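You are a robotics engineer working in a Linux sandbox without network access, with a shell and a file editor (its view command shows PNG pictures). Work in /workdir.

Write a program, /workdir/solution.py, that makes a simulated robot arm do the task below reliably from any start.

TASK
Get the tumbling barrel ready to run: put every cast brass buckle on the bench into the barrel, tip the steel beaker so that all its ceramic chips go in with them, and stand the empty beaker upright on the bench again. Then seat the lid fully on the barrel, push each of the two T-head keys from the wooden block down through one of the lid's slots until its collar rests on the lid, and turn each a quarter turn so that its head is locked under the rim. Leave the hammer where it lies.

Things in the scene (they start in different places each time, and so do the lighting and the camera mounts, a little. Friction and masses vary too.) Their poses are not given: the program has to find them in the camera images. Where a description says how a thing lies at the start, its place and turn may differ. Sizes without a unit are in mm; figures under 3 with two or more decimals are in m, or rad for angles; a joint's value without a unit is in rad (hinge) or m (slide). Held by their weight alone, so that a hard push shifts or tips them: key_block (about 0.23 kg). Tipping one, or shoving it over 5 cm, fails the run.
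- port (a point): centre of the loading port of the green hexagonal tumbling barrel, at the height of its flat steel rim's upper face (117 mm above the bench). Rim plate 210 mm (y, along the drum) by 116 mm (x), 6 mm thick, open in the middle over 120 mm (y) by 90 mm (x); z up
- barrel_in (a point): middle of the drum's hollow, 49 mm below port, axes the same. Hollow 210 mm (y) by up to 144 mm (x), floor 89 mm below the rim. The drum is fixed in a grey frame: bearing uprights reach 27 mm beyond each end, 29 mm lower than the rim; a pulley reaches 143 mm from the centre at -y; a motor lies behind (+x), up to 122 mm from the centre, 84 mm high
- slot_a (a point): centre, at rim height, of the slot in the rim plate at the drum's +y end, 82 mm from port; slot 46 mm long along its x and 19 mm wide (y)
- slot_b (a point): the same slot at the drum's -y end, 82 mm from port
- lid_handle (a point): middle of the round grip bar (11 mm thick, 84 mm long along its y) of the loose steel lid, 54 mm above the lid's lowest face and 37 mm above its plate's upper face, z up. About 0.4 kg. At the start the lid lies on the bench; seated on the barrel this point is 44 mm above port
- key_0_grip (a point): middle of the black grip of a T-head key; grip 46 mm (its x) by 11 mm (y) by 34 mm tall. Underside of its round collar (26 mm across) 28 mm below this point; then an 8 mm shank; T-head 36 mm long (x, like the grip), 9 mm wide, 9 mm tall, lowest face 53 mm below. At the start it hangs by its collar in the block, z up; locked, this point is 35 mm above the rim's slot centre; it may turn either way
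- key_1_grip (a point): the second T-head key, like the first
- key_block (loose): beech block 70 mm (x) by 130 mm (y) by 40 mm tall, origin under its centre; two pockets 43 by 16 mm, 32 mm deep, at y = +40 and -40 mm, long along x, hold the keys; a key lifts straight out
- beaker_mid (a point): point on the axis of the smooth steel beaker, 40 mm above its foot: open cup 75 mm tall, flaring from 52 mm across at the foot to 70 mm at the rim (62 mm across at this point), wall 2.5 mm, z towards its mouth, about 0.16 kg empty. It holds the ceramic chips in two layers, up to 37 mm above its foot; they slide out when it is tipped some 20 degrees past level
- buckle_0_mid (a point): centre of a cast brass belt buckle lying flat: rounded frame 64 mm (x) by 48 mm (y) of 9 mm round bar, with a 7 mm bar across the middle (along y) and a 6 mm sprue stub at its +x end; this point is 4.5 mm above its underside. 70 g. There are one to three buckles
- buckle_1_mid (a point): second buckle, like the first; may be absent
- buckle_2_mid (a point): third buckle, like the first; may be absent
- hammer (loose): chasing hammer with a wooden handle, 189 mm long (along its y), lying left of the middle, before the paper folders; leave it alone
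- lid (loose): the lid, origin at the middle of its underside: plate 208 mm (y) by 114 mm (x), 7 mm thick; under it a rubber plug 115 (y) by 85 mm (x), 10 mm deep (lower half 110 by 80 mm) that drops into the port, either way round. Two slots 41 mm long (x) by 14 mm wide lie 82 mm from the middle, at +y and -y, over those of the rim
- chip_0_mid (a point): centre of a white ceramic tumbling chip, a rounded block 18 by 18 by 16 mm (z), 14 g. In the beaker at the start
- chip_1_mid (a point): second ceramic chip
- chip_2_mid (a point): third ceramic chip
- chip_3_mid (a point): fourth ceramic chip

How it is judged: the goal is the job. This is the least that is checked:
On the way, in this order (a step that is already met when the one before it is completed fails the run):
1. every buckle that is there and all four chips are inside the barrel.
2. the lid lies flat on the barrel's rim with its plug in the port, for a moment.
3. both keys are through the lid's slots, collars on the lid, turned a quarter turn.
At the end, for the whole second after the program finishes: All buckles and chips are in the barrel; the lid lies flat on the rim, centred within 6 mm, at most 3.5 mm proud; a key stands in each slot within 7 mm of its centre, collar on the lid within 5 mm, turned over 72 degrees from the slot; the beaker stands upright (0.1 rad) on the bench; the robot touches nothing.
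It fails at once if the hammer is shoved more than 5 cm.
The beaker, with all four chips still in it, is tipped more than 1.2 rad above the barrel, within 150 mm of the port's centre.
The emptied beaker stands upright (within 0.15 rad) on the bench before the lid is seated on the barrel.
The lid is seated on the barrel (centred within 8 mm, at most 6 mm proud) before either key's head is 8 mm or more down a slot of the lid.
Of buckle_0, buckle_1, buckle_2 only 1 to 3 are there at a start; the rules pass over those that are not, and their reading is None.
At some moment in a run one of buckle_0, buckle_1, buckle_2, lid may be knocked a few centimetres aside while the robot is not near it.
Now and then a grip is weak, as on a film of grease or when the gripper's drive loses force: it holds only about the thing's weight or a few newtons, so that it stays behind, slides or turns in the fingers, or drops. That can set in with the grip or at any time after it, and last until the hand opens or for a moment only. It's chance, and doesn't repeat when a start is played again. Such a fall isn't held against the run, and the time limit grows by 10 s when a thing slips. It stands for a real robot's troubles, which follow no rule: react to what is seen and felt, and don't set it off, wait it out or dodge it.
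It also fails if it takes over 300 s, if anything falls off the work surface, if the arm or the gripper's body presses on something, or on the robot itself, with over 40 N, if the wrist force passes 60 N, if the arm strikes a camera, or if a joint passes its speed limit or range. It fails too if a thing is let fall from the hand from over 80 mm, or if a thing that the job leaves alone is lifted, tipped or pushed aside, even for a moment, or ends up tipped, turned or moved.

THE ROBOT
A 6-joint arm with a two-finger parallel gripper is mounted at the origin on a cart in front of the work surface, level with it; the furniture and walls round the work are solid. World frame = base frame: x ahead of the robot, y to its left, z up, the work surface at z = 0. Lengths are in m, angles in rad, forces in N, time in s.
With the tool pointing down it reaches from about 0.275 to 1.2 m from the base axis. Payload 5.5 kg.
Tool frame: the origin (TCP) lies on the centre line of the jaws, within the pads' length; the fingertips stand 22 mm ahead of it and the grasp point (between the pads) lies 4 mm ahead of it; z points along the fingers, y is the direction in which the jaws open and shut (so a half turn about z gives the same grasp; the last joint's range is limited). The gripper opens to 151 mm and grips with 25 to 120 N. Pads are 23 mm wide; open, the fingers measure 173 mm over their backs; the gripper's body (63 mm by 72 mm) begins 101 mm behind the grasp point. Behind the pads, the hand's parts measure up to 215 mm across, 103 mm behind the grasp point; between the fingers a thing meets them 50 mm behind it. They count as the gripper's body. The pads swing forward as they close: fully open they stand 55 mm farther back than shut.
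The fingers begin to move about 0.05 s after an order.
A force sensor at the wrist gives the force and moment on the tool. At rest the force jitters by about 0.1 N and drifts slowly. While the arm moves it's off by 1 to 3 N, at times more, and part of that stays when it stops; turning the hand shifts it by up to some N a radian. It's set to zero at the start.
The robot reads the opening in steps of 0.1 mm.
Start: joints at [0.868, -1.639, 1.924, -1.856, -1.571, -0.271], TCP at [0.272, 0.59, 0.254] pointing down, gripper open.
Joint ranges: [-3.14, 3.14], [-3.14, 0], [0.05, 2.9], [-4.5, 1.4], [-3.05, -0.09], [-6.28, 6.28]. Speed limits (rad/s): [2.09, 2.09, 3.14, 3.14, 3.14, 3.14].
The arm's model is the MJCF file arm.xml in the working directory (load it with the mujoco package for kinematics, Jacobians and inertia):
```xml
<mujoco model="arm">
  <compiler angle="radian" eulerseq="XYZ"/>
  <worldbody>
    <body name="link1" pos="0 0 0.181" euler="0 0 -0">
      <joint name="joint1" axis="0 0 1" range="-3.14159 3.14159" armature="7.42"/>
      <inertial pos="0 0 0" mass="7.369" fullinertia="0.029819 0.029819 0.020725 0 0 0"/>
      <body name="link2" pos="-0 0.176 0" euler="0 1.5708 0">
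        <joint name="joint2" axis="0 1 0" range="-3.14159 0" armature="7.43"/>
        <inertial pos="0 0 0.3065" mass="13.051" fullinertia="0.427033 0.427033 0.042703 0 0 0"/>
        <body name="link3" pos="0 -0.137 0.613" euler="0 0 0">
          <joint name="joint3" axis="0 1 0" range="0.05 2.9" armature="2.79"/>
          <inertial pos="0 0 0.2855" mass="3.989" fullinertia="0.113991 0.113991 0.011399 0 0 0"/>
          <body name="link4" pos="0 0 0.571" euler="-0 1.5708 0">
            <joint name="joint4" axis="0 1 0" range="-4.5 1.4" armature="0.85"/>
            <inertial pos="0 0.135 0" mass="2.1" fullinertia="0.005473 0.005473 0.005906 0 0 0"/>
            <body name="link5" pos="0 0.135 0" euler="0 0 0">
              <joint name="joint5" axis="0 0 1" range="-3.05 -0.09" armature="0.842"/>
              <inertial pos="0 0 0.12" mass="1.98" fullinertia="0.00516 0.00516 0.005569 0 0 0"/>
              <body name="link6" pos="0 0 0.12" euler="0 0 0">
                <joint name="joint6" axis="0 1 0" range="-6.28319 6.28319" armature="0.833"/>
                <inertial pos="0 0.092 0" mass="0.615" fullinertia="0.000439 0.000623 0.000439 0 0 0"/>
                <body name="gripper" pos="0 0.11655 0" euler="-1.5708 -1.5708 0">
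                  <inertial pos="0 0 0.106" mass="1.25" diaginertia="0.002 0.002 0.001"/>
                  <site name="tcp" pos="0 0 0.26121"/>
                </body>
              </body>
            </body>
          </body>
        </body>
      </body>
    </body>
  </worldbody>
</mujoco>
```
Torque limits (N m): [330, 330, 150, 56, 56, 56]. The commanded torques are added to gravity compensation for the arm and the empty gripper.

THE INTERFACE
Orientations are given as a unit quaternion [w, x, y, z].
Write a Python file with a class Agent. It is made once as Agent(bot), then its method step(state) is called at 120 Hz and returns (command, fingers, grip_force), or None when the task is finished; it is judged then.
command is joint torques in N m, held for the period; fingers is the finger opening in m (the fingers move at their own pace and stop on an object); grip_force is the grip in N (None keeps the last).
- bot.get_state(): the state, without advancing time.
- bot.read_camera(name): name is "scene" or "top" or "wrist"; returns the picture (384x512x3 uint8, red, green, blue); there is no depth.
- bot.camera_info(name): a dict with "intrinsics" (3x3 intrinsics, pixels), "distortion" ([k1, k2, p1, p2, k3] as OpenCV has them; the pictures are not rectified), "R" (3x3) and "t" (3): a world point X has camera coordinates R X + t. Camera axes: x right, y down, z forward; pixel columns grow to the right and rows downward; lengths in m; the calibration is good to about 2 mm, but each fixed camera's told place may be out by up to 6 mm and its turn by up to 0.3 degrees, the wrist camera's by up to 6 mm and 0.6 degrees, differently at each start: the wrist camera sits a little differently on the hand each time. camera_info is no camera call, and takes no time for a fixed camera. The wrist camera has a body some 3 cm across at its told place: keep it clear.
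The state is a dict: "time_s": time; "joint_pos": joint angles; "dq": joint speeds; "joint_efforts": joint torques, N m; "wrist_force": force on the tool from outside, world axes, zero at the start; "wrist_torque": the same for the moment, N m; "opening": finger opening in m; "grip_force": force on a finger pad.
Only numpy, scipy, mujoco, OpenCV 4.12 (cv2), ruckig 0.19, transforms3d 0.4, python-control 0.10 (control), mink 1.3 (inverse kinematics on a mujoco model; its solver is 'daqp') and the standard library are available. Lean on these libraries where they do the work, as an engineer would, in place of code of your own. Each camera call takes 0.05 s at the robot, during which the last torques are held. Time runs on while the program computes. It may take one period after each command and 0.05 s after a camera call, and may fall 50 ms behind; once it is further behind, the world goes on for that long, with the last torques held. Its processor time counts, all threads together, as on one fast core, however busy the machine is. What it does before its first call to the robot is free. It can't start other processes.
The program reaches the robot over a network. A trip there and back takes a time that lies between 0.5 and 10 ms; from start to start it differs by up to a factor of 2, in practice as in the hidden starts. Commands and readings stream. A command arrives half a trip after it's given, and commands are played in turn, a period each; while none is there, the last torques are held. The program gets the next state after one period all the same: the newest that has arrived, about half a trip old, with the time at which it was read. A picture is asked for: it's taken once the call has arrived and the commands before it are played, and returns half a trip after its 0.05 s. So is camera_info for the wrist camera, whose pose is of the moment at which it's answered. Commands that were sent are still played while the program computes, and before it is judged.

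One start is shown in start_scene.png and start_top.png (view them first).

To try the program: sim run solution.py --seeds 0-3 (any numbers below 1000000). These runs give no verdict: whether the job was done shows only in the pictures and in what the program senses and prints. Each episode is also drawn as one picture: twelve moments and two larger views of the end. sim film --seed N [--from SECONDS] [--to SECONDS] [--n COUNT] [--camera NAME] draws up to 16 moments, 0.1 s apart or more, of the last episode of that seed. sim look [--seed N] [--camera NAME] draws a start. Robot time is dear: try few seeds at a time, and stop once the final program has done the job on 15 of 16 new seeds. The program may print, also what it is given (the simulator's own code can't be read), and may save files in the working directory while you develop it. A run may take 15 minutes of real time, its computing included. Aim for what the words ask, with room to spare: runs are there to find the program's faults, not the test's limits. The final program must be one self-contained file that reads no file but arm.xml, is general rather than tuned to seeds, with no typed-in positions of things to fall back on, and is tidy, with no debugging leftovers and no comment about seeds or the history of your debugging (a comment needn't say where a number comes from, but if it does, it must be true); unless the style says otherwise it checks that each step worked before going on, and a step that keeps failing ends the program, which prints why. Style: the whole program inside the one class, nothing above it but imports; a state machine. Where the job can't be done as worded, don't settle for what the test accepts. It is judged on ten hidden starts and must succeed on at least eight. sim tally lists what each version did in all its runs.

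View /workdir/start_scene.png

View /workdir/start_top.png

```bash
cd /workdir; ls -la; cat arm.xml; sim --help; nproc; python -V; which python
```

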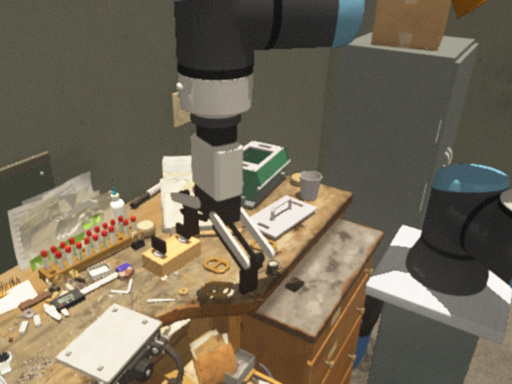

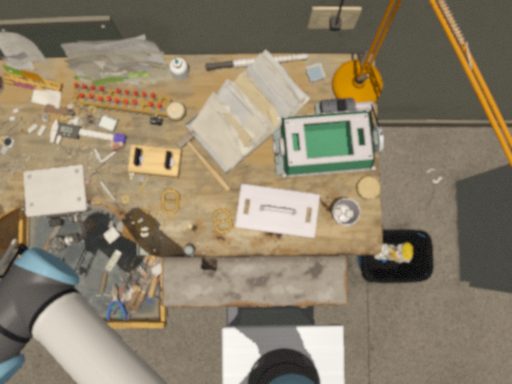

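```text
total 640
drwxr-xr-x  3 agent agent   4096 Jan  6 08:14 .
drwxr-xr-x 23 root  root    4096 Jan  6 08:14 ..
-rw-r--r--  1 agent agent   1917 Jan  1  1970 arm.xml
drwxr-xr-x  2 agent agent   4096 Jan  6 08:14 pics
-rw-r--r--  1 agent agent 338977 Jan  1  1970 start_scene.png
-rw-r--r--  1 agent agent 297239 Jan  1  1970 start_top.png
<mujoco model="arm">
  <compiler angle="radian" eulerseq="XYZ"/>
  <worldbody>
    <body name="link1" pos="0 0 0.181" euler="0 0 -0">
      <joint name="joint1" axis="0 0 1" range="-3.14159 3.14159" armature="7.42"/>
      <inertial pos="0 0 0" mass="7.369" fullinertia="0.029819 0.029819 0.020725 0 0 0"/>
      <body name="link2" pos="-0 0.176 0" euler="0 1.5708 0">
        <joint name="joint2" axis="0 1 0" range="-3.14159 0" armature="7.43"/>
        <inertial pos="0 0 0.3065" mass="13.051" fullinertia="0.427033 0.427033 0.042703 0 0 0"/>
        <body name="link3" pos="0 -0.137 0.613" euler="0 0 0">
          <joint name="joint3" axis="0 1 0" range="0.05 2.9" armature="2.79"/>
          <inertial pos="0 0 0.2855" mass="3.989" fullinertia="0.113991 0.113991 0.011399 0 0 0"/>
          <body name="link4" pos="0 0 0.571" euler="-0 1.5708 0">
            <joint name="joint4" axis="0 1 0" range="-4.5 1.4" armature="0.85"/>
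            <inertial pos="0 0.135 0" mass="2.1" fullinertia="0.005473 0.005473 0.005906 0 0 0"/>
            <body name="link5" pos="0 0.135 0" euler="0 0 0">
              <joint name="joint5" axis="0 0 1" range="-3.05 -0.09" armature="0.842"/>
              <inertial pos="0 0 0.12" mass="1.98" fullinertia="0.00516 0.00516 0.005569 0 0 0"/>
              <body name="link6" pos="0 0 0.12" euler="0 0 0">
                <joint name="joint6" axis="0 1 0" range="-6.28319 6.28319" armature="0.833"/>
                <inertial pos="0 0.092 0" mass="0.615" fullinertia="0.000439 0.000623 0.000439 0 0 0"/>
                <body name="gripper" pos="0 0.11655 0" euler="-1.5708 -1.5708 0">
                  <inertial pos="0 0 0.106" mass="1.25" diaginertia="0.002 0.002 0.001"/>
                  <site name="tcp" pos="0 0 0.26121"/>
                </body>
              </body>
            </body>
          </body>
        </body>
      </body>
    </body>
  </worldbody>
</mujoco>usage: sim [-h] {run,look,film,tally} ...

positional arguments:
  {run,look,film,tally}

options:
  -h, --help            show this help message and exit
4
Python 3.13.15
/bin/python
```

```bash
cd /workdir; for c in run look film tally; do sim $c --help; done; ls pics; sim tally; python -c "
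import cv2
for n in ['top','scene']:
    a=cv2.imread(f'start_{n}.png');cv2.imwrite(f'/tmp/{n}.png',cv2.resize(a,None,fx=3,fy=3,interpolation=cv2.INTER_CUBIC))
"; pip list 2>/dev/null
```

View /tmp/top.png

View /tmp/scene.png

```text
usage: sim run [-h] [--seeds SEEDS] [--film] program

positional arguments:
  program

options:
  -h, --help     show this help message and exit
  --seeds SEEDS
  --film
usage: sim look [-h] [--seed SEED] [--camera CAMERA]

options:
  -h, --help       show this help message and exit
  --seed SEED
  --camera CAMERA
usage: sim film [-h] [--seed SEED] [--from START] [--to STOP] [--n N]
                [--camera CAMERA]

options:
  -h, --help       show this help message and exit
  --seed SEED
  --from START
  --to STOP
  --n N
  --camera CAMERA
usage: sim tally [-h] [program]

positional arguments:
  program

options:
  -h, --help  show this help message and exit
no runs yet
```

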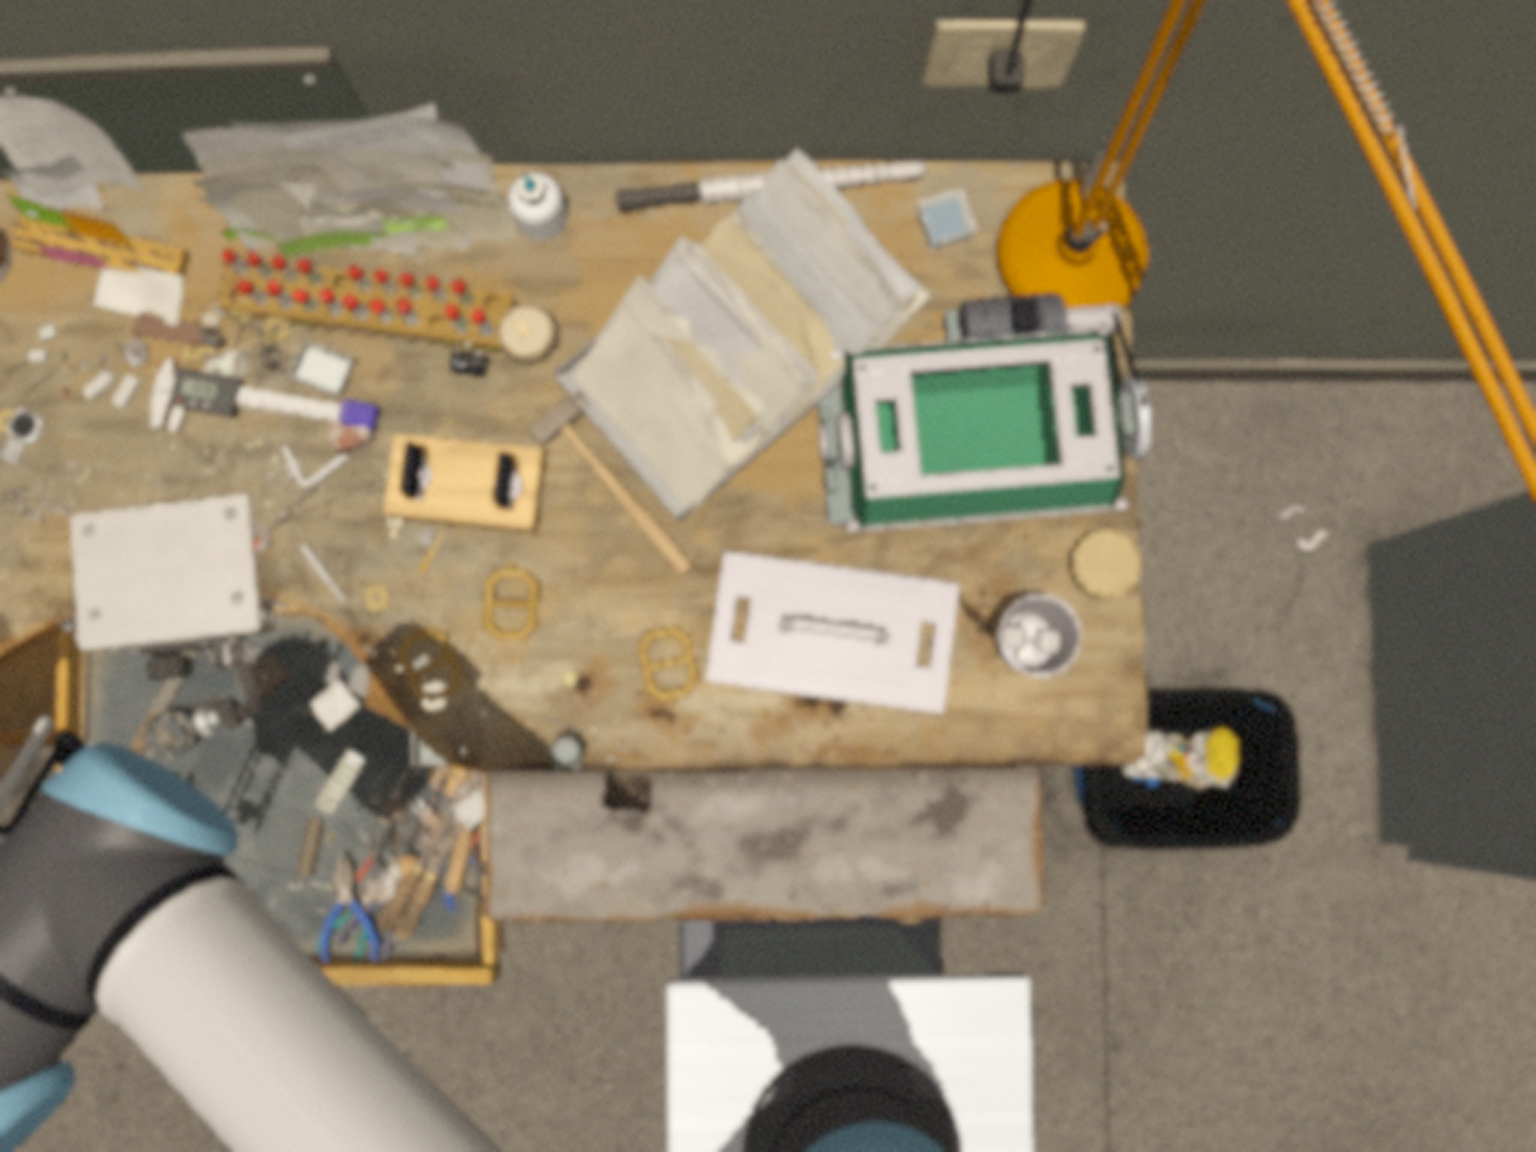

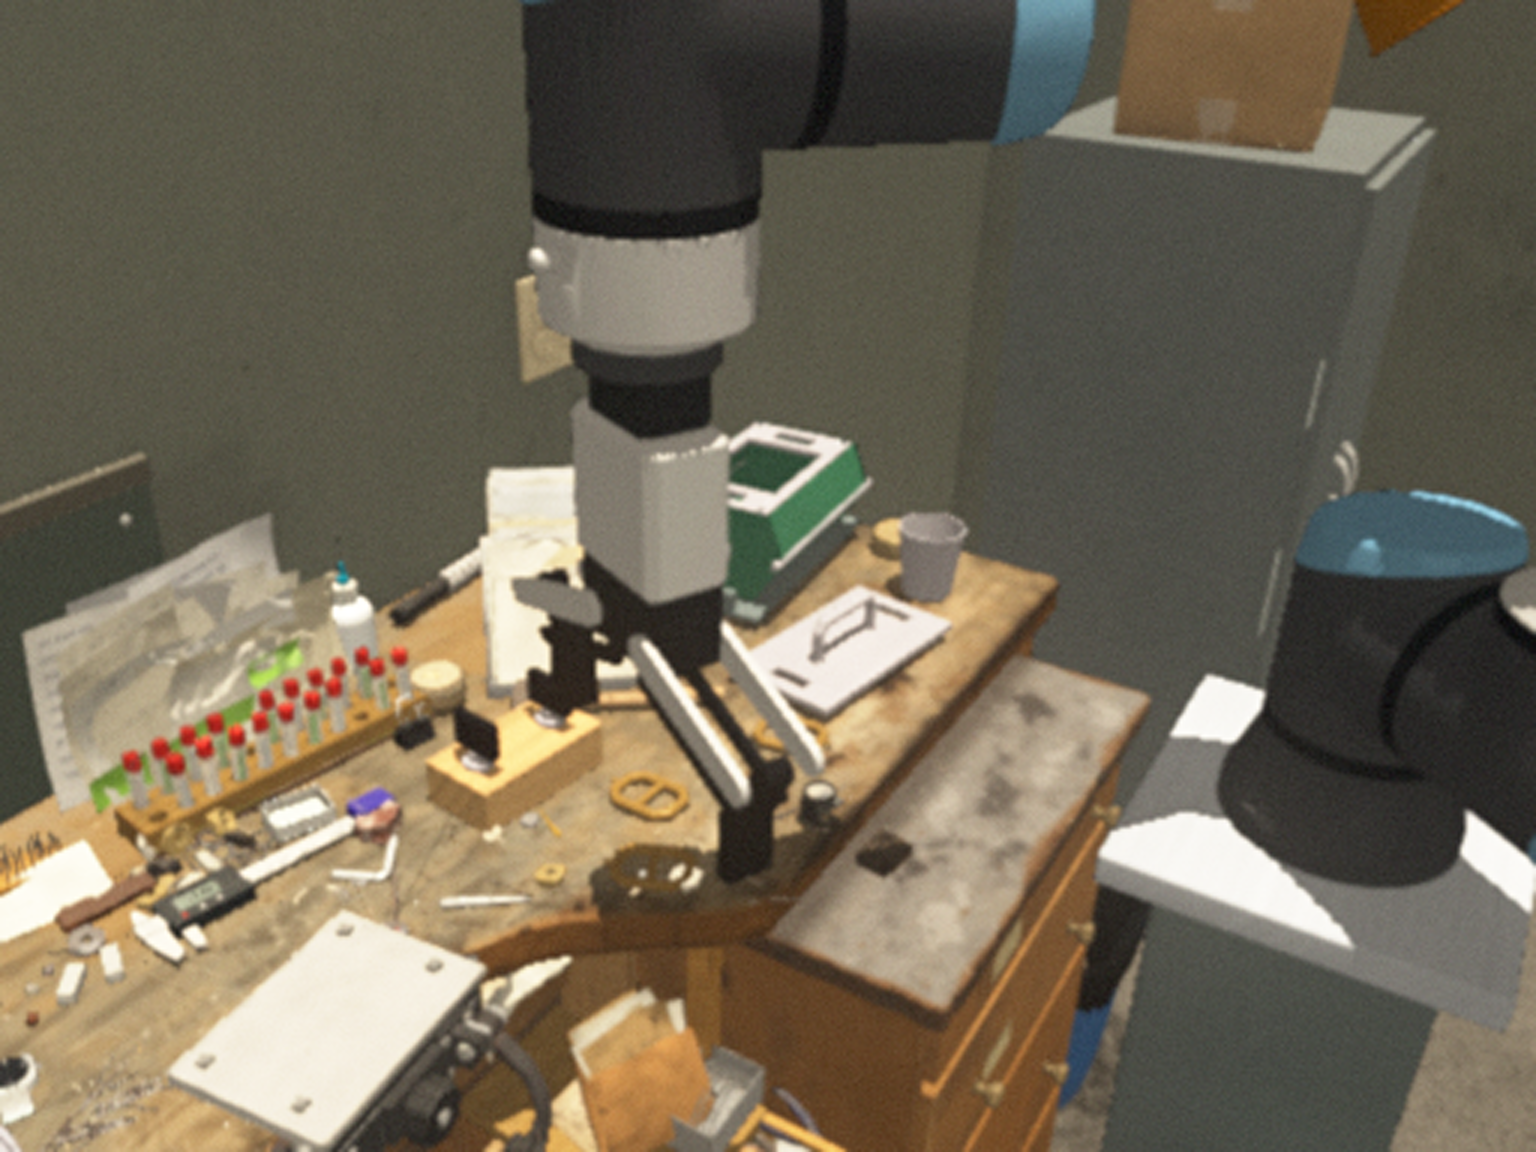

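```bash
cd /workdir; time sim look --seed 1 --camera top; sim look --seed 1 --camera wrist; sim look --seed 2; ls -la pics
```

```text
picture: /workdir/pics/look_1.png
picture: /workdir/pics/look_2.png
picture: /workdir/pics/look_3.png
total 964
drwxr-xr-x 2 agent agent   4096 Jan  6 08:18 .
drwxr-xr-x 3 agent agent   4096 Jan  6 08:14 ..
-rw-r--r-- 1 agent agent 299840 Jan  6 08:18 look_1.png
-rw-r--r-- 1 agent agent 329036 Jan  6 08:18 look_2.png
-rw-r--r-- 1 agent agent 342330 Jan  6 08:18 look_3.png

real	0m4.446s
user	0m0.030s
sys	0m0.000s
```

```bash
cd /workdir; for s in 2 3 4 5 6 7 8 9 10 11 12; do sim look --seed $s --camera top; done; python -c "
import cv2,numpy as np
ims=[cv2.imread(f'pics/look_{i}.png') for i in [1]+list(range(4,15))]
print(ims[0].shape)
ims=[cv2.resize(a[40:290,80:420],None,fx=1.8,fy=1.8,interpolation=cv2.INTER_CUBIC) for a in ims]
cv2.imwrite('/tmp/m.png',np.vstack([np.hstack(ims[i:i+3]) for i in range(0,12,3)]))
"
```

View /tmp/m.png

View /workdir/pics/look_2.png

```text
picture: /workdir/pics/look_4.png
picture: /workdir/pics/look_5.png
picture: /workdir/pics/look_6.png
picture: /workdir/pics/look_7.png
picture: /workdir/pics/look_8.png
picture: /workdir/pics/look_9.png
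picture: /workdir/pics/look_10.png
picture: /workdir/pics/look_11.png
picture: /workdir/pics/look_12.png
picture: /workdir/pics/look_13.png
picture: /workdir/pics/look_14.png
(384, 512, 3)
```

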